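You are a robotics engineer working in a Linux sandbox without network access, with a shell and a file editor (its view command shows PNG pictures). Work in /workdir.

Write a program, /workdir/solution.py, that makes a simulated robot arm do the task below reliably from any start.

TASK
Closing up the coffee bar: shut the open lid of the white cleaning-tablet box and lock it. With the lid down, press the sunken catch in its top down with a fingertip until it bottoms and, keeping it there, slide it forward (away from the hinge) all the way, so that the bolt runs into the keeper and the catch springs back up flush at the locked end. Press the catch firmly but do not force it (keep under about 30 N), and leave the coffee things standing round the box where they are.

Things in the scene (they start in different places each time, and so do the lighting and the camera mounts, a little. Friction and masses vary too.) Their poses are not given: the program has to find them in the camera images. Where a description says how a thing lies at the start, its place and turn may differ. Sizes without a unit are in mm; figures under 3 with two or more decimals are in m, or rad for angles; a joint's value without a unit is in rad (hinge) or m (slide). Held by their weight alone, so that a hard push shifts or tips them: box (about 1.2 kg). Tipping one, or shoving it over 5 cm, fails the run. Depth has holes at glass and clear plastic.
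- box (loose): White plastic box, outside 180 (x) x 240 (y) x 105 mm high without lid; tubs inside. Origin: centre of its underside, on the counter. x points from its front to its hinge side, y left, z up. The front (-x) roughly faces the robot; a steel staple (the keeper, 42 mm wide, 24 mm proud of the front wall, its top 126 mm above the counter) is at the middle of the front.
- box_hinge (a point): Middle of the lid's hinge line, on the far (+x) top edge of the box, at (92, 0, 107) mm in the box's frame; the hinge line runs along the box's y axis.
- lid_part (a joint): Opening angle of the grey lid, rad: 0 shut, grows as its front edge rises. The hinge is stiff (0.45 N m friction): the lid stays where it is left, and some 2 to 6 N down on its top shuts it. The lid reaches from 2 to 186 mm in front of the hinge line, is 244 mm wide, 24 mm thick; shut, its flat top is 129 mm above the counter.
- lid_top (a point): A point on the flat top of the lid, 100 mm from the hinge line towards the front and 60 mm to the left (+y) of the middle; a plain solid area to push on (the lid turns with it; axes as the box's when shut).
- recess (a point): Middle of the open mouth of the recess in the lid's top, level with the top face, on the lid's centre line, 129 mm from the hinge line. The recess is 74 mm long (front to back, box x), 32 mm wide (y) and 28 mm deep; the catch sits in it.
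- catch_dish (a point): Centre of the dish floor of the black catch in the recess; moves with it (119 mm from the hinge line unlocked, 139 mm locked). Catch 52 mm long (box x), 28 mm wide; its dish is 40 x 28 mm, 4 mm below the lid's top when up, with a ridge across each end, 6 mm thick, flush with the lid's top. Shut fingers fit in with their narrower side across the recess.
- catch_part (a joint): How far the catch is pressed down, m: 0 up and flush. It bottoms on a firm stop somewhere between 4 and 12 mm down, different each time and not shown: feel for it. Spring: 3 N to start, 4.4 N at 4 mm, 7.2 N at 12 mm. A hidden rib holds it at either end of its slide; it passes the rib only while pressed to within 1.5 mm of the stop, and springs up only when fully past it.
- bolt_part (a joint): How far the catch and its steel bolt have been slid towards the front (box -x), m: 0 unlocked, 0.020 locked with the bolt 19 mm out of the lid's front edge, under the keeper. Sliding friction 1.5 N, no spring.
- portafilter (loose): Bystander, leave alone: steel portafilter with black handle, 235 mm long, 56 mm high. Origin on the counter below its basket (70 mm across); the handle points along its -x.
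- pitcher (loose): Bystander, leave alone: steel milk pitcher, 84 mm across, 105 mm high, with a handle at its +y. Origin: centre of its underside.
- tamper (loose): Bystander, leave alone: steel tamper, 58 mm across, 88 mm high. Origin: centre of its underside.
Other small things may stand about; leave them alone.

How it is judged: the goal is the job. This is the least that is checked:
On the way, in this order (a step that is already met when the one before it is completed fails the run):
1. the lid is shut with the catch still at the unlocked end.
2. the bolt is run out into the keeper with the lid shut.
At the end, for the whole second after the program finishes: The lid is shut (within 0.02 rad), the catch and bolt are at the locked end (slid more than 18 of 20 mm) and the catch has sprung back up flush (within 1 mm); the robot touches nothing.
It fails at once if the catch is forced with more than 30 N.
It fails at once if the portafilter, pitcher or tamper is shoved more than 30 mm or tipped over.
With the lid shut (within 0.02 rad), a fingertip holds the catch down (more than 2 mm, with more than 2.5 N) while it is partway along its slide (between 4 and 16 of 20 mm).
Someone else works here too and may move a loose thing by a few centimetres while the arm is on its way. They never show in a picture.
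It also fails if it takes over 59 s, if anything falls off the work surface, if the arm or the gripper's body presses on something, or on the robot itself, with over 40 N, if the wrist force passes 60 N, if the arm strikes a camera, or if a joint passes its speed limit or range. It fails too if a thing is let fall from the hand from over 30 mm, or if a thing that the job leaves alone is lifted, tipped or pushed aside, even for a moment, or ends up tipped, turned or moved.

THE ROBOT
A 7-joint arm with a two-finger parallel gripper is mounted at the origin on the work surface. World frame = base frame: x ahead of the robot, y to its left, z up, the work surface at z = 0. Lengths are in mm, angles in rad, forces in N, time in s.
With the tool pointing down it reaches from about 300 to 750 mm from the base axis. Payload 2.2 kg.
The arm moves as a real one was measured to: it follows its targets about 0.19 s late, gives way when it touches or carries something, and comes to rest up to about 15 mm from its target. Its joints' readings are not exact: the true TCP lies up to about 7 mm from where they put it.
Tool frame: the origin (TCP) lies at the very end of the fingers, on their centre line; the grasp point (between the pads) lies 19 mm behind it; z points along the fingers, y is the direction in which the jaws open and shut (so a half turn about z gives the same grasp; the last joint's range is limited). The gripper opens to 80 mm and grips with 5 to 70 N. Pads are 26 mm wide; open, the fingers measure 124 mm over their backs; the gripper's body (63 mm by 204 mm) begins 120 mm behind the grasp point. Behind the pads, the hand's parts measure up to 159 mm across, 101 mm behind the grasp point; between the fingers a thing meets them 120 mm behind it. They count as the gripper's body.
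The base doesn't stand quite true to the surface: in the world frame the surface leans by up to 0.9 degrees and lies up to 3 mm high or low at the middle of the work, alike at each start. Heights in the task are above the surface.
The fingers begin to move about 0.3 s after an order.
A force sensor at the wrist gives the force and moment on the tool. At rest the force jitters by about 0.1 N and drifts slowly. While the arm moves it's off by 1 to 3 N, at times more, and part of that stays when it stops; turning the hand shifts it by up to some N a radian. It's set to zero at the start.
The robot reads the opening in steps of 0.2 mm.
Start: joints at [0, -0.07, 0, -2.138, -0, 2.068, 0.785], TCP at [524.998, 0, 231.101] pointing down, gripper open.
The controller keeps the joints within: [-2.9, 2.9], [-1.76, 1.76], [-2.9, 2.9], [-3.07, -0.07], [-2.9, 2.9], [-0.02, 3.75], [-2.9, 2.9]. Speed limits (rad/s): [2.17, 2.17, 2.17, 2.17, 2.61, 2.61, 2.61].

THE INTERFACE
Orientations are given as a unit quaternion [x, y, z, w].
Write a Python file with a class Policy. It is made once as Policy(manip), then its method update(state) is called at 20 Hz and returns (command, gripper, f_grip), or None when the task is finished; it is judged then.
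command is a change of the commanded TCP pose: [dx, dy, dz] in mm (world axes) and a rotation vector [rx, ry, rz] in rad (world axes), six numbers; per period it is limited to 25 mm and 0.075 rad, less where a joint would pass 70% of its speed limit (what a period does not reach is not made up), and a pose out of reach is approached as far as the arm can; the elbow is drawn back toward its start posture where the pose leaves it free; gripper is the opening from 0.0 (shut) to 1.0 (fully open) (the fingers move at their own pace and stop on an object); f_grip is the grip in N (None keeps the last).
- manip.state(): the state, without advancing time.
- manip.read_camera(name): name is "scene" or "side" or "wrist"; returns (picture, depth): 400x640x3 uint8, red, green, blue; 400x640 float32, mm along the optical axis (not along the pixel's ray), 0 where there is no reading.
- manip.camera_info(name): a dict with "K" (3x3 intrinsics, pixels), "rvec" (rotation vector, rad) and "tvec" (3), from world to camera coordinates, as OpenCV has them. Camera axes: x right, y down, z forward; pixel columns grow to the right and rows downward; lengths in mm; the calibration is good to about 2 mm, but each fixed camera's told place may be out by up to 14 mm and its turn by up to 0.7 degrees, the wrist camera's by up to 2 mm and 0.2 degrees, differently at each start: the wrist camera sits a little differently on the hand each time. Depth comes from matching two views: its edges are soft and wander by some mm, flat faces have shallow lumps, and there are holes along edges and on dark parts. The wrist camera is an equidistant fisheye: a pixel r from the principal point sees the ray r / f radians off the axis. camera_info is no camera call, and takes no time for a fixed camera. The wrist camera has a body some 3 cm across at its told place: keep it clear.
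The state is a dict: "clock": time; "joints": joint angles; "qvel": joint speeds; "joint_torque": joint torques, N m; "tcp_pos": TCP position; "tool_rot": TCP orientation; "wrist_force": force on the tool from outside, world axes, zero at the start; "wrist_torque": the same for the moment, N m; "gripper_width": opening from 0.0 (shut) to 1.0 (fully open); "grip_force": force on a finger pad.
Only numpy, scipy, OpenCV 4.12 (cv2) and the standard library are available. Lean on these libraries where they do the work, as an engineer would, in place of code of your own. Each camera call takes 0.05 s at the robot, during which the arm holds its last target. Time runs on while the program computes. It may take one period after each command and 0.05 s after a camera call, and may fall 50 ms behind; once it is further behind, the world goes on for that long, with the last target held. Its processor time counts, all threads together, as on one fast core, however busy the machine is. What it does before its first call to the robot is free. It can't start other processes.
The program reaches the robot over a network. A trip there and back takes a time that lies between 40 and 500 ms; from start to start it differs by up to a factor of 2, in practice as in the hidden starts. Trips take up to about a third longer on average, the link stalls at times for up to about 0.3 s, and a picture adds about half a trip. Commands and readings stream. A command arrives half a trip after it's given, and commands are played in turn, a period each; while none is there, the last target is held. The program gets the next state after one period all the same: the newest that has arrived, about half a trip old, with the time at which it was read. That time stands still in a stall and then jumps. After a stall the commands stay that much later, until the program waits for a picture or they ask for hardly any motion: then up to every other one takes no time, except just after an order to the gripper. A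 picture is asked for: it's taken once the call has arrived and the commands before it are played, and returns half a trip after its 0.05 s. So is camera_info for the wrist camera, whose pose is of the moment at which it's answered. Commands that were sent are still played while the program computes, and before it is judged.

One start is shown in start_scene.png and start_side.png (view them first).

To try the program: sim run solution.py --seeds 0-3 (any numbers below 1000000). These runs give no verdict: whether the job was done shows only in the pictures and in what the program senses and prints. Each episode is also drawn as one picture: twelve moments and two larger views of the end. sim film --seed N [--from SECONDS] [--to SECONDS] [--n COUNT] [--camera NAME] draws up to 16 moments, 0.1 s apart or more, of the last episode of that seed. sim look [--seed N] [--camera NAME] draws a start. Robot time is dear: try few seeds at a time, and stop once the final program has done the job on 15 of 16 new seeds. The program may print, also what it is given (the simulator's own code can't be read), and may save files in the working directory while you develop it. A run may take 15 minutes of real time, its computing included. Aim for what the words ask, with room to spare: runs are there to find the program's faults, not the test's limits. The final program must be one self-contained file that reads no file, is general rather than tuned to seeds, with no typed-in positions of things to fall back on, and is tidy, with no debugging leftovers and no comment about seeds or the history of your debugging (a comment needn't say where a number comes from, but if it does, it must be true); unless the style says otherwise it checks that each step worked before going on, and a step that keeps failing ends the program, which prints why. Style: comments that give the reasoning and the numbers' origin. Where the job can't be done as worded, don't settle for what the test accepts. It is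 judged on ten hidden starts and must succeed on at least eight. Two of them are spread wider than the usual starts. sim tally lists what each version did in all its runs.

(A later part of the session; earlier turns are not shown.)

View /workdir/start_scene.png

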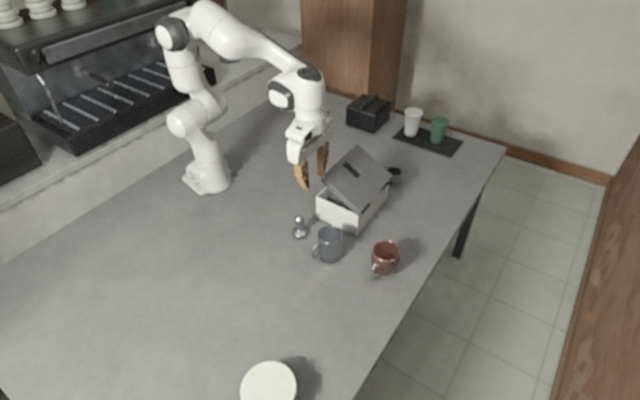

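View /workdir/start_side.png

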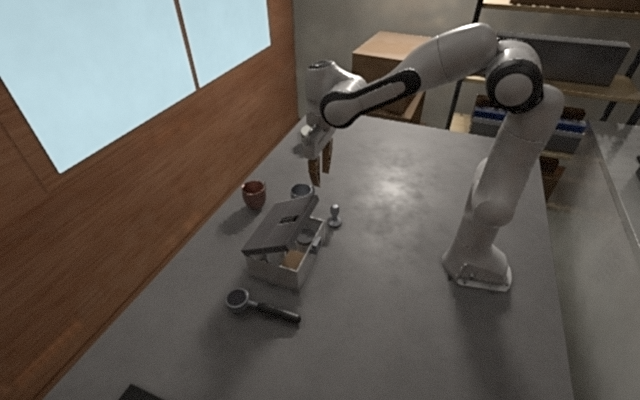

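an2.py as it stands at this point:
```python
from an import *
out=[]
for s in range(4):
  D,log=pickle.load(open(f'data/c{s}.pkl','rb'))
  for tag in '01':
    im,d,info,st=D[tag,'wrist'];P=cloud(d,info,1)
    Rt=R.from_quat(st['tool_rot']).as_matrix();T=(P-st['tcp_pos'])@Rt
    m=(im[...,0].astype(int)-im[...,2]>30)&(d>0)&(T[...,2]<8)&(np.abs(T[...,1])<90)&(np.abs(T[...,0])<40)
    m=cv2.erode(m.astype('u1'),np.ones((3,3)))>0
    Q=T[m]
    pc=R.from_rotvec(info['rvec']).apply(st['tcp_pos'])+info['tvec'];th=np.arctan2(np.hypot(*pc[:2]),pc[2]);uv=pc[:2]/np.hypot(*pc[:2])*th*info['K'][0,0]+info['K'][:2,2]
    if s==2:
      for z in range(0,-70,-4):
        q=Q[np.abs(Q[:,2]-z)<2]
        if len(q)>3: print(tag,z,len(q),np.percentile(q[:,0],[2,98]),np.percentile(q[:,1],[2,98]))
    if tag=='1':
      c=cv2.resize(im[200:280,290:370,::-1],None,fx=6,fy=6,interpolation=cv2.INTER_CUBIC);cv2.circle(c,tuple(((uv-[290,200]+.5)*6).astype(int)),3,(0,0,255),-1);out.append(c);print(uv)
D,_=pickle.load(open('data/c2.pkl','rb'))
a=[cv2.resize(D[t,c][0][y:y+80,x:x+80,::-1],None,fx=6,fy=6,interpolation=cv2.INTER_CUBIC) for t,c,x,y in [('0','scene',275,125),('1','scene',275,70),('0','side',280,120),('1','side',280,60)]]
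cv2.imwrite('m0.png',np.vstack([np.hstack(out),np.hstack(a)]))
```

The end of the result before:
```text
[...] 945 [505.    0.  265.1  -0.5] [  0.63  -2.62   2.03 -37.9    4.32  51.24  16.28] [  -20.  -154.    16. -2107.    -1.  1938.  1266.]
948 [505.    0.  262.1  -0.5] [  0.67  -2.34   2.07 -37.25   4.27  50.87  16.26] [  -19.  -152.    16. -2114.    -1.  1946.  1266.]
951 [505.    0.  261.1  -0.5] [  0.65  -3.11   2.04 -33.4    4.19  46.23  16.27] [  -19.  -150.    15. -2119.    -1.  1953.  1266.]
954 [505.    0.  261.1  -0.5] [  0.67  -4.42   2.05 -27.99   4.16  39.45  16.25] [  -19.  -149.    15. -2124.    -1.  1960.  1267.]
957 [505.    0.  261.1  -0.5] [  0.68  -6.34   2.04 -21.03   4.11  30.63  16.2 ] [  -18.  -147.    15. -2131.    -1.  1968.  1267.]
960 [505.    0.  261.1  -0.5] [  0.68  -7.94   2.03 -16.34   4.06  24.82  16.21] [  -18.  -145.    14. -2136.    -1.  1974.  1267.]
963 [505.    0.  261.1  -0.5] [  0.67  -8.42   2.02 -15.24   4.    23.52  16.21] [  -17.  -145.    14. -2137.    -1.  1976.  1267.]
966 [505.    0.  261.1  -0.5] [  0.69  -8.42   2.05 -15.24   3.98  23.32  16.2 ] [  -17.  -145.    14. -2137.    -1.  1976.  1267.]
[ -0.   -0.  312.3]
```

```bash
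cd /workdir; cat > solution.py <<'E'
"""Shut the lid of the cleaning-tablet box and lock it with its press-and-slide catch.

All is done with the shut fingers pointing down. Units: mm, rad, N, s.
"""
from collections import deque
from dataclasses import dataclass

import cv2
import numpy as np
from scipy.spatial.transform import Rotation

cv2.setNumThreads(1)

DT = 0.05
UP = np.array([0.0, 0.0, 1.0])
TOOL_DOWN = Rotation.from_quat([1, 0, 0, 0])

LID_WIDTH, LID_REAR, LID_FRONT = 244.0, 2.0, 186.0
HINGE_HEIGHT, TOP_OVER_HINGE = 107.0, 22.0
RECESS_REAR, RECESS_WIDTH = 92.0, 32.0
DISH, DISH_DEPTH, STROKE = 119.0, 4.0, 20.0
TIP_HALF = 11.0
LAG = 7
TRIM_GAIN = 1.8
PUSH_RADIUS, PUSH_SIDE = 135.0, 60.0


class StepFailed(Exception):
    pass


def unit(v):
    return v / np.linalg.norm(v)


class View:
    def __init__(self, manip, name):
        picture, self.depth = manip.read_camera(name)
        info = manip.camera_info(name)
        self.grey = cv2.cvtColor(picture, cv2.COLOR_RGB2GRAY).astype(np.float32)
        self.K, self.rvec, self.tvec = (np.array(info[k], float) for k in ("K", "rvec", "tvec"))
        rows, cols = np.indices(self.depth.shape)
        x, y = (cols - self.K[0, 2]) / self.K[0, 0], (rows - self.K[1, 2]) / self.K[1, 1]
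        if name == "wrist":
            off_axis = np.maximum(np.hypot(x, y), 1e-9)
            stretch = np.tan(off_axis) / off_axis
            x, y = x * stretch, y * stretch
        in_camera = np.dstack([x * self.depth, y * self.depth, self.depth])
        self.points = (in_camera - self.tvec) @ Rotation.from_rotvec(self.rvec).as_matrix()
        self.points[self.depth <= 0] = np.nan

    def brightness(self, points):
        pixels, _ = cv2.fisheye.projectPoints(points.reshape(-1, 1, 3), self.rvec, self.tvec, self.K, np.zeros(4))
        pixels = pixels.reshape(*points.shape[:2], 2).astype(np.float32)
        return cv2.remap(self.grey, pixels, None, cv2.INTER_LINEAR, borderMode=cv2.BORDER_REPLICATE)


@dataclass
class Box:
    hinge: np.ndarray
    axes: np.ndarray
    angle: float

    @property
    def yaw(self):
        return np.arctan2(self.axes[0, 1], self.axes[0, 0])

    def on_lid(self, radius, side=0.0, angle=None):
        angle = self.angle if angle is None else angle
        c, s = np.cos(angle), np.sin(angle)
        local = np.broadcast_arrays(TOP_OVER_HINGE * s - radius * c, side, TOP_OVER_HINGE * c + radius * s)
        return self.hinge + np.stack(local, -1) @ self.axes


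def fit_plane(points, tolerance):
    if len(points) < 200:
        raise StepFailed("too few depth readings for a plane")
    rng = np.random.default_rng(0)
    points = points[rng.integers(len(points), size=4000)]
    a, b, c = points[:180].reshape(3, 60, 3)
    normals = np.cross(b - a, c - a) + 1e-9 * UP
    normals /= np.linalg.norm(normals, axis=1, keepdims=True)
    near = np.abs(points @ normals.T - (a * normals).sum(1)) < tolerance
    inliers = near[:, near.sum(0).argmax()]
    for _ in range(3):
        centre = points[inliers].mean(0)
        normal = np.linalg.eigh(np.cov(points[inliers].T))[1][:, 0]
        inliers = np.abs((points - centre) @ normal) < tolerance
    return centre, normal * np.sign(normal[2])


def patches(mask, count):
    mask = cv2.morphologyEx(cv2.medianBlur(mask.astype(np.uint8), 3), cv2.MORPH_OPEN, np.ones((3, 3))) & mask
    _, labels, stats, _ = cv2.connectedComponentsWithStats(mask)
    areas = stats[1:, cv2.CC_STAT_AREA]
    return [labels == 1 + i for i in np.argsort(-areas)[:count] if areas[i] >= 200]


def find_lid(view, tolerance):
    points = view.points
    reach = np.hypot(points[..., 0], points[..., 1])
    in_reach = (points[..., 0] > 150) & (reach > 220) & (reach < 900)
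    counter, up = fit_plane(points[in_reach & (np.abs(points[..., 2]) < 40)], tolerance)
    height = (points - counter) @ up
    tall = in_reach & (height > 112) & (height < 310) & (view.depth > 203)
    for patch in patches(tall, 4):
        centre, normal = fit_plane(points[patch], tolerance)
        flat = patches(patch & (np.abs((points - centre) @ normal) < tolerance), 1)
        if not flat or normal @ up < 0.2:
            continue
        top = points[flat[0]] - centre
        u = unit(np.cross([0, 1, 0], normal))
        basis = np.array([u, np.cross(normal, u)])
        corners = cv2.boxPoints(cv2.minAreaRect((top @ basis.T).astype(np.float32))) @ basis
        edges = [unit(e) for e in corners - np.roll(corners, 1, axis=0)]
        slope = np.cross(up, normal)
        leftward = slope if np.linalg.norm(slope) > 0.1 else np.cross(up, centre)
        left = max(edges, key=lambda e: e @ leftward)
        back = np.cross(left, normal)
        right_edge, left_edge = np.percentile(top @ left, [0.2, 99.8])
        front_edge, rear_edge = np.percentile(top @ back, [0.2, 99.8])
        if abs(left_edge - right_edge - LID_WIDTH) > 30 or not 100 < rear_edge - front_edge < 215:
            continue
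        hinge = centre + left * (left_edge + right_edge) / 2 + back * (rear_edge + LID_REAR) - normal * TOP_OVER_HINGE
        x = unit(np.cross(left, up))
        return Box(hinge, np.array([x, np.cross(up, x), up]), np.arctan2(normal @ x, normal @ up))
    raise StepFailed("no flat patch of the lid's size in view")


def refine_on_recess(view, box):
    step = 0.5
    radius, side = np.meshgrid(np.arange(50, 150, step), np.arange(-40, 40, step), indexing="ij")
    shade = np.log(view.brightness(box.on_lid(radius, side)) + 5)
    band, width, length = (round(mm / step) for mm in (3, RECESS_WIDTH, 22))
    walls = np.zeros((3, band + length, width + 2 * band), np.float32)
    walls[0, :band, band:-band], walls[0, band:2 * band, band:-band] = 1, -1
    walls[1, band:, :band], walls[1, band:, band:2 * band] = 1, -1
    walls[2] = walls[1, :, ::-1]
    contrasts = np.array([cv2.matchTemplate(shade, w / np.float32((w > 0).sum()), cv2.TM_CCORR) for w in walls])
    score = np.cbrt(np.maximum(contrasts, 0).prod(0))
    _, best, _, (col, row) = cv2.minMaxLoc(score)
    if best < 0.15:
        raise StepFailed("the recess does not show in the lid")
    seen = box.on_lid(radius[row, col] + (band - 0.5) * step, side[row, col] + (band + width / 2 - 0.5) * step)
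    return Box(box.hinge + seen - box.on_lid(RECESS_REAR), box.axes, box.angle)


class Policy:
    def __init__(self, manip):
        self.manip = manip
        self.state = manip.state()
        self.fresh = True
        self.goal = self.pos
        self.trim = np.zeros(3)
        self.sent = self.pos
        self.yaw = self.sent_yaw = 0.0
        self.past_goals = deque([self.goal] * LAG, maxlen=LAG)
        self.forces = deque(maxlen=5)
        self.force_zero = np.zeros(3)
        self.script = self.run()

    def update(self, state):
        self.fresh = state["clock"] > self.state["clock"]
        self.state = state
        self.forces.append(state["wrist_force"])
        try:
            next(self.script)
        except StopIteration:
            return None
        target = self.goal + self.trim
        command = [*(target - self.sent), 0.0, 0.0, self.yaw - self.sent_yaw]
        self.sent, self.sent_yaw = target, self.yaw
        self.past_goals.append(self.goal)
        return command, 0.0, 40.0

    @property
    def pos(self):
        return np.array(self.state["tcp_pos"], float)

    @property
    def force(self):
        return self.state["wrist_force"] - self.force_zero

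    def tare(self):
        self.force_zero = np.mean(self.forces, axis=0)

    def track(self, goal):
        if self.fresh:
            error = self.past_goals[0] - self.pos
            travel = goal - self.past_goals[0]
            if np.linalg.norm(travel) > 0.1:
                error -= unit(travel) * (error @ unit(travel))
            self.trim = np.clip(self.trim + TRIM_GAIN * DT * np.clip(error, -8, 8), -20, 20)
        self.goal = goal
        yield

    def move(self, goal, yaw=None, speed=150.0):
        start, start_yaw = self.goal, self.yaw
        turn = 0.0 if yaw is None else yaw - start_yaw
        periods = int(max(np.linalg.norm(goal - start) / speed, abs(turn) / 0.6, 0.3) / DT) + 1
        for share in (1 - np.cos(np.linspace(0, np.pi, periods + 1)[1:])) / 2:
            self.yaw = start_yaw + share * turn
            yield from self.track(start + share * (goal - start))

    def settle(self, tolerance):
        recent = deque(maxlen=4)
        for _ in range(40):
            yield from self.track(self.goal)
            if self.fresh:
                recent.append(self.pos)
                still = len(recent) == 4 and np.linalg.norm(recent[-1] - recent[0]) < 0.8
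                if still and np.linalg.norm(self.goal - self.pos) < tolerance:
                    break

    def look(self):
        self.view = View(self.manip, "wrist")
        self.box = refine_on_recess(self.view, find_lid(self.view, 3.0))

    def hover(self, spot, tolerance):
        for _ in range(4):
            goal = spot(self.box)
            if goal[2] > self.goal[2] + 10:
                yield from self.move(np.r_[self.goal[:2], goal[2]])
            yield from self.move(goal, self.box.yaw)
            yield from self.settle(tolerance)
            self.look()
            if np.linalg.norm((spot(self.box) - self.pos)[:2]) < 2 * tolerance:
                return
        raise StepFailed("the box does not stay put under the hand")

    def bear(self, direction, force, speed):
        if self.fresh:
            shortfall = force + self.force @ direction
            self.trim = self.trim + direction * np.clip(2.0 * shortfall, -speed, speed) * DT

    def push_point(self, box, angle):
        return box.on_lid(PUSH_RADIUS, PUSH_SIDE, angle) + TIP_HALF * box.axes[0]

    def shut_lid(self):
        yield from self.hover(lambda b: self.push_point(b, b.angle + 0.35), 10.0)
        box = self.box
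        yield from self.move(self.push_point(box, box.angle + 0.2), box.yaw, 60)
        self.tare()
        angle = box.angle + 0.2
        while self.force[2] < 9:
            if angle < -0.3:
                raise StepFailed("no lid")
            if self.fresh:
                angle -= (45 if angle > 0.03 else 20) * DT / PUSH_RADIUS
            yield from self.track(self.push_point(box, max(angle, 0)) + min(angle, 0) * PUSH_RADIUS * UP)
        print("lid felt", self.pos - self.push_point(box, 0), self.force)
        self.box = Box(box.hinge, box.axes, 0.0)

    def rebase(self):
        self.trim = self.goal + self.trim - self.pos
        self.goal = self.pos
        self.past_goals.extend([self.goal] * LAG)

    def lock(self):
        yield from self.hover(lambda b: b.on_lid(DISH) + 28 * UP, 4.0)
        box = self.box
        back, left, up = box.axes
        yield from self.move(box.on_lid(DISH) + 5 * UP, box.yaw, 25)
        yield from self.settle(1.5)
        self.tare()
        print("above", box.axes @ (self.pos - box.on_lid(DISH)))
        while self.force @ up < 1.5:
            yield from self.track(self.goal - up * 10 * DT * self.fresh)
        print("touch", box.axes @ (self.pos - box.on_lid(DISH)))
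        for _ in range(70):
            self.bear(-up, 14, 15)
            self.bear(left, 0, 5)
            self.bear(back, 0, 5)
            yield
        print("bottom", box.axes @ (self.pos - box.on_lid(DISH)))
        for _ in range(120):
            self.bear(-up, 14, 15)
            self.bear(left, 0, 5)
            self.bear(-back, 6, 12)
            yield
        print("end", box.axes @ (self.pos - box.on_lid(DISH)))
        while (self.pos - box.on_lid(DISH)) @ up < 2:
            self.trim = self.trim + up * 12 * DT
            self.bear(left, 0, 5)
            self.bear(-back, np.clip(0.4 * self.force @ up, 0, 5), 12)
            yield
        print("out", box.axes @ (self.pos - box.on_lid(DISH)))
        self.rebase()
        yield from self.hover(lambda b: b.on_lid(DISH + 45) + 35 * UP, 8.0)

    def run(self):
        yield from self.move(np.r_[self.goal[:2], 360.0])
        yield from self.settle(15)
        self.view = View(self.manip, "scene")
        self.box = find_lid(self.view, 6.0)
        yield from self.move(np.r_[self.push_point(self.box, self.box.angle + 0.35)[:2], 340], self.box.yaw)
        yield from self.shut_lid()
        yield from self.lock()
E
cat > off.py <<'E'
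import pickle,time,numpy as np
from solution import *
np.set_printoptions(precision=2,suppress=True,linewidth=160)
class M:
    def __init__(s,d): s.d=d
    def read_camera(s,n): return s.d[0],s.d[1]
    def camera_info(s,n): return s.d[2]
if __name__=='__main__':
 for s in range(4):
  D,_=pickle.load(open(f'data/c{s}.pkl','rb'))
  for k in [('1','scene'),('1','side'),('1','wrist'),('0','wrist')]:
    t=time.process_time()
    try:
      v=View(M(D[k]),k[1]);b=find_lid(v,3 if k[1]=='wrist' else 6)
      print(s,k,b.hinge,'%.3f %.3f'%(b.yaw,b.angle),b.axes[2]*100,end=' ')
      if k[1]=='wrist': print(b.axes@(refine_on_recess(v,b).hinge-b.hinge),end=' ')
    except StepFailed as e: print(s,k,e,end=' ')
    print('%.2fs'%(time.process_time()-t))
E
python3 off.py
```

```text
0 ('1', 'scene') [559.45 -26.98 119.75] -0.144 0.875 [ 1.38 -1.21 99.98] 0.13s
0 ('1', 'side') [566.83 -44.25  79.6 ] -0.167 0.853 [ 1.69 -0.84 99.98] 0.04s
0 ('1', 'wrist') [570.87 -41.33 109.57] -0.166 0.865 [ -0.01   0.63 100.  ] [-0.16 -1.75  0.19] 0.05s
0 ('0', 'wrist') [571.67 -39.07 108.53] -0.162 0.864 [ -0.01   0.52 100.  ] [-0.16 -0.75  0.19] 0.04s
1 ('1', 'scene') [674.35 -62.85 101.95] -0.657 0.569 [  0.4   -0.86 100.  ] 0.03s
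1 ('1', 'side') [682.54 -66.91  89.25] -0.597 0.549 [ 1.17 -0.1  99.99] 0.03s
1 ('1', 'wrist') [673.38 -67.55 113.97] -0.658 0.570 [  0.01   0.82 100.  ] [ 1.47 -0.25 -0.94] 0.04s
1 ('0', 'wrist') [672.3  -67.94 111.47] -0.674 0.570 [  0.01   0.73 100.  ] [ 0.21  2.25 -0.13] 0.04s
2 ('1', 'scene') [682.36  86.32 111.1 ] 0.047 0.530 [ 0.56 -1.37 99.99] 0.02s
2 ('1', 'side') [701.23  98.22  99.15] 0.077 0.552 [ -0.41  -0.86 100.  ] 0.02s
2 ('1', 'wrist') [688.25  70.49 106.69] 0.056 0.546 [-0.07  1.06 99.99] [ 0.64 -0.75 -0.39] 0.04s
2 ('0', 'wrist') [688.16  75.9  106.66] 0.071 0.546 [ -0.08   0.95 100.  ] [ 0.21 -0.75 -0.13] 0.05s
3 ('1', 'scene') [709.19 -44.47  91.65] 0.098 0.538 [  0.32   0.18 100.  ] 0.03s
3 ('1', 'side') [711.28 -32.34 114.51] 0.124 0.524 [  0.26   0.78 100.  ] 0.02s
3 ('1', 'wrist') [715.53 -54.84 108.7 ] 0.087 0.541 [  0.03   0.76 100.  ] [ 0.64 -0.75 -0.39] 0.04s
3 ('0', 'wrist') [711.62 -50.34 111.55] 0.094 0.540 [  0.01   0.65 100.  ] [ 4.93 -1.25 -2.96] 0.04s
```

```bash
cd /workdir; cat > hooks.py <<'E'

import pickle, traceback
np.set_printoptions(precision=2,suppress=True,linewidth=160)
class Spy:
    def __init__(s,m): s.m=m; s.views=[]
    def state(s): return s.m.state()
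    def read_camera(s,n):
        s.r=s.m.read_camera(n); return s.r
    def camera_info(s,n):
        i=s.m.camera_info(n); s.views.append((*s.r,i,s.m.state(),n)); return i
Base=Policy
class Policy(Base):
    def __init__(s,m):
        super().__init__(Spy(m)); s.log=[]
    def look(s,*a,**k):
        r=super().look(*a,**k); b=s.box
        print('  [%.1f] dish'%s.state['clock'],b.on_lid(DISH,0,0),'yaw %.3f ang %.3f'%(b.yaw,b.angle),'err',s.pos-s.goal)
        return r
    def update(s,st):
        try: r=super().update(st)
        except Exception: traceback.print_exc(); print(traceback.format_exc()); r=None
        b=getattr(s,'box',None)
        g=s.script;names=[]
        while g is not None and hasattr(g,'gi_code'): names.append(g.gi_code.co_name); g=g.gi_yieldfrom
        s.log.append((st,s.goal,s.sent,s.force,b and (b.hinge,b.axes,b.angle),'/'.join(names[1:])))
        if r is None or st['clock']>58.5:
            n='data/r%d.pkl'%(int(s.manip.views[0][0].sum())%100000); print(n)
            pickle.dump((s.log,s.manip.views),open(n,'wb')); return None
        return r
E
cat > show.py <<'E'
import sys
from off import *
log,views=pickle.load(open(sys.argv[1],'rb'));t0,t1,k=float(sys.argv[2]),float(sys.argv[3]),int(sys.argv[4])
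for st,g,c,f,b,n in log[::k]:
    if b and t0<st['clock']<t1:
        b=Box(*b);o=b.on_lid(DISH,0,0);A=b.axes
        print('%.2f'%st['clock'],*[' '.join('%6.1f'%x for x in v)+' |' for v in (A@(st['tcp_pos']-o),A@(c-o),A@f)],n)
ims=[v[0][...,::-1] for v in views]
while len(ims)%3: ims.append(ims[0]*0)
cv2.imwrite('m0.png',np.vstack([np.hstack(ims[i:i+3]) for i in range(0,len(ims),3)]))
E
cat solution.py hooks.py > dev.py; sim run dev.py --seeds 1
```

```text
seed 1: ran (36.56 s, 0.05 s of it while the program computed)
  peaks (forces smoothed over 0.04 s; joint_speed as a share of its limit): {'wrist_N': 15.54, 'joint_speed': 0.36}
  printed:
      [4.1] dish [582.61   7.16 131.54] yaw -0.656 ang 0.570 err [3.88 0.35 0.85]
    lid felt [-2.55 -0.01 -3.22] [-3.56 -0.65  9.69]
      [11.9] dish [582.41   7.53 131.66] yaw -0.642 ang 0.000 err [-2.19 -0.73 -0.95]
    above [0.08 0.47 3.87]
    touch [ 0.04  0.43 -7.19]
    bottom [ -0.37   0.55 -20.17]
    end [-20.36   0.91 -20.09]
    out [-31.12  -3.89   2.63]
      [33.2] dish [559.87  24.36 132.2 ] yaw -0.639 ang -0.000 err [-7.08 -0.36 -0.54]
      [34.7] dish [545.27  35.19 132.69] yaw -0.642 ang -0.002 err [-0.71  4.66 -0.23]
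    data/r1917.pkl
seed 1 drawn, picture: /workdir/pics/film_6_1.png
1 run
```

```bash
cd /workdir; python3 show.py data/r1917.pkl 4 32 3
```

View /workdir/m0.png

View /workdir/pics/film_6_1.png

```text
4.13   65.5   63.6   93.6 |   61.1   62.2   96.8 |   -0.2   -0.1   -0.2 | shut_lid/move/track
4.70   65.7   63.7   93.6 |   51.5   60.8   93.5 |   -0.5   -0.5   -0.1 | shut_lid/move/track
4.87   65.6   63.7   93.5 |   46.1   59.9   91.0 |    0.4    0.1    0.2 | shut_lid/track
5.01   62.9   63.5   91.6 |   40.6   59.2   87.0 |    0.1   -0.2    0.4 | shut_lid/track
5.15   56.3   63.4   88.6 |   34.8   58.3   83.4 |    0.2   -0.1    0.5 | shut_lid/track
5.30   50.0   63.0   85.8 |   29.3   57.5   79.3 |    0.2   -0.3    0.3 | shut_lid/track
5.44   45.1   61.9   82.7 |   24.2   56.9   74.8 |    0.3    0.1    0.2 | shut_lid/track
5.60   39.8   60.6   78.8 |   19.4   56.6   70.0 |   -0.3    0.1   -0.1 | shut_lid/track
5.76   34.2   59.5   74.3 |   14.9   56.6   64.8 |   -0.3    0.1   -0.1 | shut_lid/track
5.91   29.0   58.8   69.7 |   10.8   56.9   59.3 |   -0.6    0.1   -0.2 | shut_lid/track
6.06   24.9   58.7   65.1 |    7.1   57.2   53.6 |    0.8   -0.2    0.8 | shut_lid/track
6.22   20.8   58.7   60.3 |    3.7   57.6   47.7 |    0.1    0.4    1.1 | shut_lid/track
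6.37   16.6   58.8   54.8 |    0.6   57.9   41.6 |    0.2   -0.2    0.1 | shut_lid/track
6.51   12.8   58.8   49.0 |   -2.1   58.3   35.3 |    0.7    0.1    0.5 | shut_lid/track
6.67    8.8   59.0   42.4 |   -4.5   58.6   28.9 |    0.1   -0.4    1.0 | shut_lid/track
6.81    5.6   59.0   36.4 |   -6.5   58.8   22.4 |   -0.1    0.3   -0.2 | shut_lid/track
6.96    2.5   59.1   30.2 |   -8.1   59.1   15.7 |   -0.7    0.1    0.5 | shut_lid/track
7.11   -0.2   58.9   24.3 |   -9.0   59.3   10.2 |   -0.5    0.5    0.6 | shut_lid/track
7.26   -2.7   58.5   18.5 |   -9.1   59.7    7.2 |    0.2   -0.3    0.1 | shut_lid/track
7.38   -4.6   58.1   14.2 |   -8.8   60.2    4.1 |   -0.2   -0.2    0.3 | shut_lid/track
7.53   -6.7   57.3    9.6 |   -8.4   60.9    1.1 |   -0.1   -0.2   -0.4 | shut_lid/track
7.71   -7.6   56.9    7.0 |   -7.8   61.7   -1.9 |    0.2    0.2    0.2 | shut_lid/track
7.86   -7.8   56.9    5.3 |   -7.0   62.6   -4.9 |    0.1   -0.1    0.1 | shut_lid/track
8.01   -7.6   57.3    2.7 |   -6.3   63.4   -7.9 |   -0.2   -0.0    0.4 | shut_lid/track
8.15   -7.3   57.9   -0.3 |   -5.7   64.0  -10.9 |    0.3   -0.0    0.3 | shut_lid/track
8.31   -7.1   58.4   -2.9 |   -5.1   64.5  -13.9 |   -1.6   -1.5    5.9 | shut_lid/track
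8.47   -7.1   58.4   -2.8 |   -4.6   64.9  -16.9 |   -1.0   -1.5    5.0 | shut_lid/track
8.62   -7.1   58.4   -2.9 |   -4.1   65.4  -19.9 |   -1.4   -1.8    5.5 | shut_lid/track
8.77   -7.1   58.4   -3.0 |   -3.5   65.8  -22.9 |   -1.5   -2.2    7.4 | shut_lid/track
8.89   -7.0   58.4   -3.1 |   -3.0   66.3  -25.9 |   -1.9   -2.7    8.7 | shut_lid/track
9.03   -7.0   58.4   -3.3 |   -2.4   66.7  -19.4 |   -2.3   -3.0   10.2 | lock/hover/move/track
9.21   -7.0   58.5   -3.4 |   -1.7   66.9   10.5 |   -3.2   -3.6   12.3 | lock/hover/move/track
9.37   -6.9   58.5   -3.4 |   -1.0   67.2   34.8 |   -3.3   -3.7   12.6 | lock/hover/move/track
9.50   -5.7   59.7   -1.8 |   -0.0   60.2   36.7 |   -0.3   -0.3   -1.0 | lock/hover/move/track
9.65   -0.8   64.3    8.4 |    1.6   32.5   37.8 |    0.6   -0.2   -0.8 | lock/hover/move/track
9.78    2.4   67.1   23.8 |    1.7    9.4   39.5 |    0.8    0.2    1.5 | lock/hover/move/track
9.96    5.8   60.2   32.8 |   -0.7    7.5   38.7 |   -0.4    1.2    0.5 | lock/hover/settle/track
10.11   10.1   36.5   32.9 |   -3.5    7.6   37.5 |    0.3    0.2    0.7 | lock/hover/settle/track
10.26   11.2   14.6   33.8 |   -4.9    5.8   36.0 |    1.2   -1.1    0.8 | lock/hover/settle/track
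10.40    6.6    9.0   34.8 |   -6.1    3.8   34.3 |    0.1    0.0    0.1 | lock/hover/settle/track
10.55    1.7    7.8   34.0 |   -6.8    1.6   32.5 |    0.1   -0.0   -0.1 | lock/hover/settle/track
10.67   -0.2    6.6   32.6 |   -6.8    0.3   31.7 |   -0.0   -0.2    0.3 | lock/hover/settle/track
10.87   -2.5    4.8   29.7 |   -6.3   -1.2   30.9 |   -0.4   -0.1    0.0 | lock/hover/settle/track
11.01   -3.8    3.8   28.0 |   -5.3   -2.4   30.7 |   -0.1   -0.3   -0.2 | lock/hover/settle/track
11.16   -4.6    3.1   27.2 |   -4.1   -3.3   30.9 |    0.0    0.1   -0.3 | lock/hover/settle/track
11.28   -4.7    2.5   26.9 |   -2.8   -4.1   31.2 |    0.1    0.1    0.1 | lock/hover/settle/track
11.46   -3.7    1.1   26.9 |   -1.6   -4.5   31.5 |    0.1    0.0    0.2 | lock/hover/settle/track
11.60   -2.7   -0.2   26.9 |   -0.8   -4.6   31.8 |   -0.2    0.0    0.1 | lock/hover/settle/track
11.76   -1.7   -1.3   26.9 |   -0.2   -4.4   32.1 |    0.2    0.1    0.1 | lock/hover/settle/track
11.91   -0.8   -2.2   26.9 |    0.5   -4.1   32.0 |   -0.0    0.0    0.2 | lock/move/track
12.47   -0.3   -2.7   27.0 |    0.7   -3.4   29.7 |    0.1   -0.1    0.2 | lock/move/track
12.65   -0.3   -2.7   27.1 |    0.8   -2.7   25.3 |    0.0    0.1    0.3 | lock/move/track
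12.80   -0.1   -2.6   27.1 |    0.9   -2.0   19.8 |    0.2    0.1    0.2 | lock/move/track
12.94    0.2   -2.3   27.1 |    0.9   -1.3   14.5 |    0.3    0.1    0.3 | lock/move/track
13.09    0.2   -2.4   25.5 |    0.9   -0.8   10.7 |   -0.2    0.6    0.1 | lock/move/track
13.25   -0.3   -2.7   21.1 |    1.0   -0.1    9.3 |    0.1    0.6    0.4 | lock/move/track
13.40   -0.4   -2.8   15.8 |    1.2    0.6    9.3 |    0.1   -0.2    0.1 | lock/settle/track
13.53   -0.2   -2.6   12.2 |    1.3    1.3    9.3 |   -0.1   -0.0    0.1 | lock/settle/track
13.70   -0.2   -2.1   10.4 |    1.4    1.9    7.8 |   -0.0   -0.1   -0.3 | lock/settle/track
13.82   -0.4   -1.7   10.4 |    1.5    2.3    6.3 |    0.2    0.1   -0.3 | lock/settle/track
13.99   -0.5   -1.1   10.3 |    1.7    2.7    4.9 |    0.3    0.2    0.1 | lock/settle/track
14.15   -0.5   -0.6    9.4 |    1.8    2.9    3.6 |    0.3    0.1    0.2 | lock/settle/track
14.31   -0.4   -0.1    7.8 |    1.9    3.0    2.7 |    0.1    0.1    0.2 | lock/settle/track
14.43   -0.2    0.1    6.4 |    2.0    2.9    2.2 |   -0.1    0.0   -0.2 | lock/settle/track
14.59   -0.1    0.3    5.0 |    2.0    2.9    2.1 |   -0.0    0.1   -0.1 | lock/settle/track
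14.75    0.1    0.5    4.1 |    2.0    2.7    2.3 |    0.3   -0.1    0.0 | lock/settle/track
14.89    0.1    0.5    3.7 |    2.0    2.6    0.8 |    0.0   -0.0   -0.1 | lock/track
15.04    0.2    0.5    3.7 |    2.0    2.5   -0.7 |   -0.0    0.0    0.2 | lock/track
15.21    0.3    0.6    3.5 |    1.9    2.3   -2.2 |   -0.1   -0.4    0.0 | lock/track
15.32    0.4    0.7    2.9 |    1.9    2.1   -3.7 |   -0.2    0.2   -0.2 | lock/track
15.46    0.6    0.9    1.6 |    1.7    1.9   -5.2 |    0.0   -0.3    0.2 | lock/track
15.65    0.7    1.0   -0.5 |    1.5    1.7   -6.7 |   -0.1   -0.3   -0.1 | lock/track
15.80    0.7    0.9   -2.1 |    1.3    1.4   -8.2 |    0.0   -0.0   -0.3 | lock/track
15.96    0.5    0.7   -3.7 |    1.2    1.2   -9.7 |   -0.3   -0.3    0.3 | lock/track
16.08    0.3    0.6   -4.9 |    1.1    1.0  -11.2 |    0.1   -0.4   -0.0 | lock/track
16.25    0.0    0.4   -6.5 |    1.1    0.9  -12.7 |   -0.2   -0.2    0.0 | lock/track
16.41    0.1    0.5   -7.2 |    1.0    0.7  -14.7 |   -0.7   -0.5    2.2 | lock
16.56    0.1    0.4   -7.3 |    0.8    0.6  -17.0 |   -0.8   -0.4    2.3 | lock
16.69    0.0    0.5   -7.5 |    0.5    0.5  -19.2 |   -0.6   -0.5    3.3 | lock
16.85    0.0    0.4   -8.4 |    0.2    0.4  -21.5 |   -0.8   -0.3    3.2 | lock
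16.99   -0.0    0.4   -9.6 |    0.0    0.3  -23.7 |   -0.8   -0.4    3.8 | lock
17.14   -0.1    0.5  -11.0 |   -0.2    0.2  -26.0 |   -0.7   -0.3    4.0 | lock
17.30   -0.1    0.5  -12.5 |   -0.4    0.2  -28.2 |   -1.0   -0.3    4.4 | lock
17.43   -0.1    0.5  -13.8 |   -0.7    0.1  -30.5 |   -0.8   -0.4    5.1 | lock
17.60   -0.1    0.5  -15.3 |   -0.8   -0.0  -32.7 |   -0.7   -0.4    5.7 | lock
17.75   -0.2    0.5  -16.7 |   -1.1   -0.1  -35.0 |   -0.7   -0.4    6.2 | lock
17.90   -0.2    0.6  -18.1 |   -1.4   -0.2  -37.2 |   -0.9   -0.2    6.4 | lock
18.05   -0.2    0.6  -19.5 |   -1.7   -0.3  -39.3 |   -1.1   -0.5    8.2 | lock
18.17   -0.2    0.6  -19.6 |   -2.1   -0.6  -40.6 |   -1.5   -1.2    9.4 | lock
18.35   -0.2    0.6  -19.8 |   -2.7   -1.0  -41.8 |   -1.7   -1.4   11.1 | lock
18.50   -0.2    0.7  -19.9 |   -3.3   -1.5  -42.4 |   -2.2   -1.9   12.4 | lock
18.64   -0.2    0.7  -20.0 |   -4.0   -2.1  -42.7 |   -2.2   -1.9   13.5 | lock
18.80   -0.2    0.7  -20.1 |   -4.7   -2.7  -42.7 |   -2.5   -2.2   14.2 | lock
18.95   -0.2    0.7  -20.2 |   -5.4   -3.3  -42.5 |   -2.5   -2.0   14.8 | lock
19.08   -0.2    0.7  -20.2 |   -6.2   -4.0  -42.0 |   -2.7   -2.2   15.5 | lock
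19.24   -0.2    0.6  -20.2 |   -6.9   -4.6  -41.7 |   -2.4   -1.7   15.2 | lock
19.39   -0.3    0.6  -20.2 |   -7.5   -5.1  -41.5 |   -1.8   -1.6   14.6 | lock
19.52   -0.3    0.6  -20.2 |   -8.0   -5.5  -41.4 |   -1.5   -1.7   14.3 | lock
19.70   -0.3    0.6  -20.2 |   -8.5   -5.9  -41.3 |   -1.3   -1.3   14.2 | lock
19.85   -0.4    0.5  -20.1 |   -9.3   -6.3  -41.3 |   -1.3   -1.1   14.0 | lock
19.98   -0.4    0.5  -20.1 |  -11.1   -6.6  -41.4 |   -1.2   -0.9   13.9 | lock
20.13   -0.4    0.6  -20.1 |  -12.9   -6.9  -41.5 |   -0.9   -1.0   13.9 | lock
20.30   -0.5    0.6  -20.1 |  -14.7   -7.1  -41.6 |   -0.4   -0.8   13.3 | lock
20.44   -0.6    0.6  -20.1 |  -16.5   -7.3  -41.7 |    0.4   -0.4   13.3 | lock
20.60   -0.7    0.6  -20.1 |  -18.0   -7.5  -42.0 |    0.8   -0.6   13.2 | lock
20.75   -0.7    0.6  -20.1 |  -19.4   -7.7  -42.2 |    1.8   -0.7   13.1 | lock
20.89   -0.9    0.6  -20.1 |  -20.6   -7.9  -42.4 |    2.1   -0.8   13.0 | lock
21.04   -1.0    0.6  -20.1 |  -21.6   -8.1  -42.7 |    2.5   -0.7   13.3 | lock
21.19   -1.0    0.6  -20.1 |  -22.6   -8.2  -43.0 |    3.0   -0.3   13.1 | lock
21.32   -1.1    0.6  -20.1 |  -23.3   -8.4  -43.3 |    3.4   -0.4   13.0 | lock
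21.49   -1.4    0.6  -20.1 |  -24.1   -8.5  -43.5 |    3.2   -0.4   13.1 | lock
21.64   -2.1    0.6  -20.1 |  -24.9   -8.6  -43.7 |    3.4    0.0   13.6 | lock
21.80   -2.7    0.6  -20.1 |  -25.7   -8.6  -43.8 |    3.4   -0.1   13.7 | lock
21.95   -3.4    0.6  -20.1 |  -26.5   -8.6  -43.9 |    3.5   -0.1   13.3 | lock
22.10   -4.0    0.6  -20.2 |  -27.3   -8.7  -44.1 |    3.4    0.1   13.6 | lock
22.25   -4.6    0.6  -20.1 |  -28.1   -8.6  -44.2 |    3.5    0.2   13.6 | lock
22.40   -5.3    0.7  -20.2 |  -28.9   -8.6  -44.2 |    3.1   -0.0   13.8 | lock
22.55   -5.9    0.6  -20.2 |  -29.7   -8.7  -44.3 |    3.4   -0.1   13.8 | lock
22.70   -6.5    0.6  -20.2 |  -30.5   -8.7  -44.3 |    3.5   -0.3   13.8 | lock
22.86   -7.2    0.7  -20.1 |  -31.2   -8.7  -44.3 |    3.5    0.4   14.2 | lock
23.00   -7.8    0.7  -20.1 |  -32.0   -8.6  -44.3 |    3.4    0.1   14.0 | lock
23.14   -8.5    0.7  -20.2 |  -32.8   -8.5  -44.4 |    3.3    0.3   14.0 | lock
23.26   -9.0    0.7  -20.1 |  -33.3   -8.4  -44.4 |    3.6    0.4   13.7 | lock
23.43   -9.7    0.7  -20.1 |  -34.0   -8.4  -44.4 |    3.4    0.3   14.0 | lock
23.58  -10.4    0.7  -20.1 |  -34.9   -8.3  -44.5 |    3.1    0.2   13.8 | lock
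23.75  -11.0    0.7  -20.1 |  -35.7   -8.3  -44.5 |    3.4    0.3   13.9 | lock
23.89  -11.6    0.7  -20.1 |  -36.3   -8.2  -44.5 |    3.7    0.3   13.9 | lock
24.02  -12.1    0.7  -20.1 |  -37.1   -8.0  -44.6 |    3.4    0.5   13.7 | lock
24.20  -12.9    0.7  -20.1 |  -37.9   -8.0  -44.6 |    3.5    0.2   14.2 | lock
24.36  -13.6    0.7  -20.1 |  -38.6   -7.9  -44.6 |    3.7    0.1   13.8 | lock
24.50  -14.2    0.8  -20.1 |  -39.4   -7.9  -44.6 |    3.6    0.4   13.8 | lock
24.66  -14.9    0.8  -20.1 |  -40.1   -7.8  -44.7 |    3.5    0.2   13.7 | lock
24.80  -15.6    0.8  -20.1 |  -40.8   -7.7  -44.7 |    3.4    0.3   13.8 | lock
24.95  -16.3    0.8  -20.1 |  -41.6   -7.6  -44.7 |    3.5    0.2   13.9 | lock
25.07  -16.9    0.8  -20.1 |  -42.2   -7.6  -44.7 |    3.8    0.2   14.3 | lock
25.23  -17.5    0.9  -20.1 |  -42.9   -7.6  -44.7 |    3.5   -0.1   14.1 | lock
25.39  -18.3    0.9  -20.1 |  -43.7   -7.5  -44.7 |    3.2   -0.1   14.2 | lock
25.53  -18.9    0.9  -20.1 |  -44.3   -7.5  -44.7 |    3.8    0.2   13.9 | lock
25.68  -19.6    0.9  -20.1 |  -45.1   -7.5  -44.6 |    3.7    0.0   14.1 | lock
25.85  -20.4    0.9  -20.1 |  -45.7   -7.4  -44.0 |    3.9    0.6   14.0 | lock
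26.00  -21.0    0.9  -20.1 |  -46.1   -7.3  -42.2 |    3.6    0.1   14.2 | lock
26.14  -21.3    1.0  -20.0 |  -46.3   -7.4  -40.4 |    4.5   -0.2   13.5 | lock
26.30  -21.3    0.9  -19.9 |  -46.5   -7.3  -38.6 |    4.6    0.1   12.6 | lock
26.45  -21.3    0.9  -19.8 |  -46.5   -7.3  -36.8 |    4.7    0.0   11.6 | lock
26.60  -21.3    0.9  -19.7 |  -46.3   -7.2  -35.0 |    4.9    0.3   10.7 | lock
26.71  -21.4    0.9  -19.6 |  -46.1   -7.2  -33.2 |    4.8   -0.0   10.1 | lock
26.80  -21.4    0.9  -19.6 |  -45.9   -7.1  -31.4 |    5.0   -0.0    9.7 | lock
27.04  -21.4    1.0  -19.4 |  -45.4   -7.0  -29.6 |    5.0    0.2    8.5 | lock
27.20  -21.4    1.0  -19.3 |  -44.9   -7.0  -27.8 |    4.9    0.2    7.9 | lock
27.34  -21.5    1.0  -19.3 |  -44.3   -6.9  -26.0 |    4.9    0.5    7.3 | lock
27.51  -21.5    1.0  -19.1 |  -43.7   -6.8  -24.2 |    4.6    0.2    6.7 | lock
27.64  -21.4    1.1  -18.7 |  -43.3   -6.9  -22.4 |    4.0   -0.0    6.2 | lock
27.80  -21.4    1.1  -17.8 |  -42.9   -6.9  -20.6 |    3.9   -0.2    6.0 | lock
27.95  -21.5    1.0  -16.7 |  -42.4   -6.9  -18.8 |    3.8    0.0    5.6 | lock
28.09  -21.8    0.9  -15.7 |  -41.9   -6.7  -17.0 |    3.6    0.7    5.7 | lock
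28.23  -22.5    0.7  -14.9 |  -41.6   -6.4  -15.2 |    3.5    0.8    5.4 | lock
28.36  -23.2    0.5  -14.0 |  -41.1   -6.2  -13.4 |    3.4    0.8    4.9 | lock
28.55  -24.0    0.2  -12.8 |  -40.8   -6.0  -11.6 |    2.9    0.4    4.5 | lock
28.69  -24.8   -0.1  -11.9 |  -40.4   -5.9   -9.8 |    2.6    0.6    4.3 | lock
28.85  -25.5   -0.4  -10.9 |  -40.2   -5.6   -8.0 |    2.5    0.8    3.8 | lock
28.98  -26.2   -0.7  -10.1 |  -40.0   -5.3   -6.2 |    2.3    1.0    3.7 | lock
29.16  -27.0   -1.1   -9.1 |  -39.7   -5.0   -4.4 |    1.9    1.2    3.1 | lock
29.31  -27.5   -1.3   -8.1 |  -39.6   -4.7   -2.6 |    2.2    0.6    3.3 | lock
29.44  -27.5   -1.4   -7.1 |  -39.2   -4.5   -0.8 |    2.3    0.9    2.6 | lock
29.60  -27.7   -1.6   -6.9 |  -38.5   -4.1    1.0 |    2.8    1.3    1.3 | lock
29.74  -28.1   -1.8   -6.7 |  -37.9   -3.7    2.8 |    2.1    1.1    0.6 | lock
29.89  -28.7   -2.2   -6.5 |  -37.2   -3.4    4.6 |    2.4    0.9   -0.1 | lock
30.06  -29.3   -2.7   -6.2 |  -36.5   -3.2    6.4 |    2.2    0.7   -0.9 | lock
30.20  -29.5   -2.8   -5.6 |  -35.9   -3.1    8.2 |    2.0    0.1   -1.5 | lock
30.36  -29.6   -3.0   -4.6 |  -35.4   -3.0   10.0 |    1.5    0.3   -1.0 | lock
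30.50  -30.1   -3.3   -3.1 |  -35.2   -2.9   11.8 |    0.3    0.1    0.3 | lock
30.65  -31.1   -3.9   -0.6 |  -35.2   -3.0   13.6 |   -0.1    0.1    0.5 | lock
30.79  -31.2   -4.0    1.4 |  -35.2   -3.0   15.4 |   -0.1   -0.5    0.5 | lock
30.93  -31.1   -3.8    3.1 |  -35.2   -3.1   24.0 |    0.3   -0.1   -0.0 | lock/hover/move/track
31.10  -30.9   -3.8    5.0 |  -35.1   -3.2   46.1 |    0.3    0.1   -0.1 | lock/hover/move/track
31.25  -30.9   -3.7    6.7 |  -38.7   -2.3   48.3 |   -0.1    0.2    0.1 | lock/hover/move/track
31.40  -31.2   -4.0   11.4 |  -47.1    0.0   49.4 |   -0.4   -0.4   -0.6 | lock/hover/move/track
31.55  -30.5   -3.5   27.7 |  -47.8    0.2   51.5 |    0.0    0.1    0.4 | lock/hover/settle/track
31.71  -31.2   -2.5   41.9 |  -47.8   -0.1   50.7 |   -0.1   -0.8    0.4 | lock/hover/settle/track
31.84  -35.8    0.8   45.6 |  -49.7   -0.2   48.6 |    0.0   -0.2    0.6 | lock/hover/settle/track
31.99  -39.5    3.9   46.3 |  -51.3   -1.2   46.4 |   -0.4   -0.1    0.1 | lock/hover/settle/track
```

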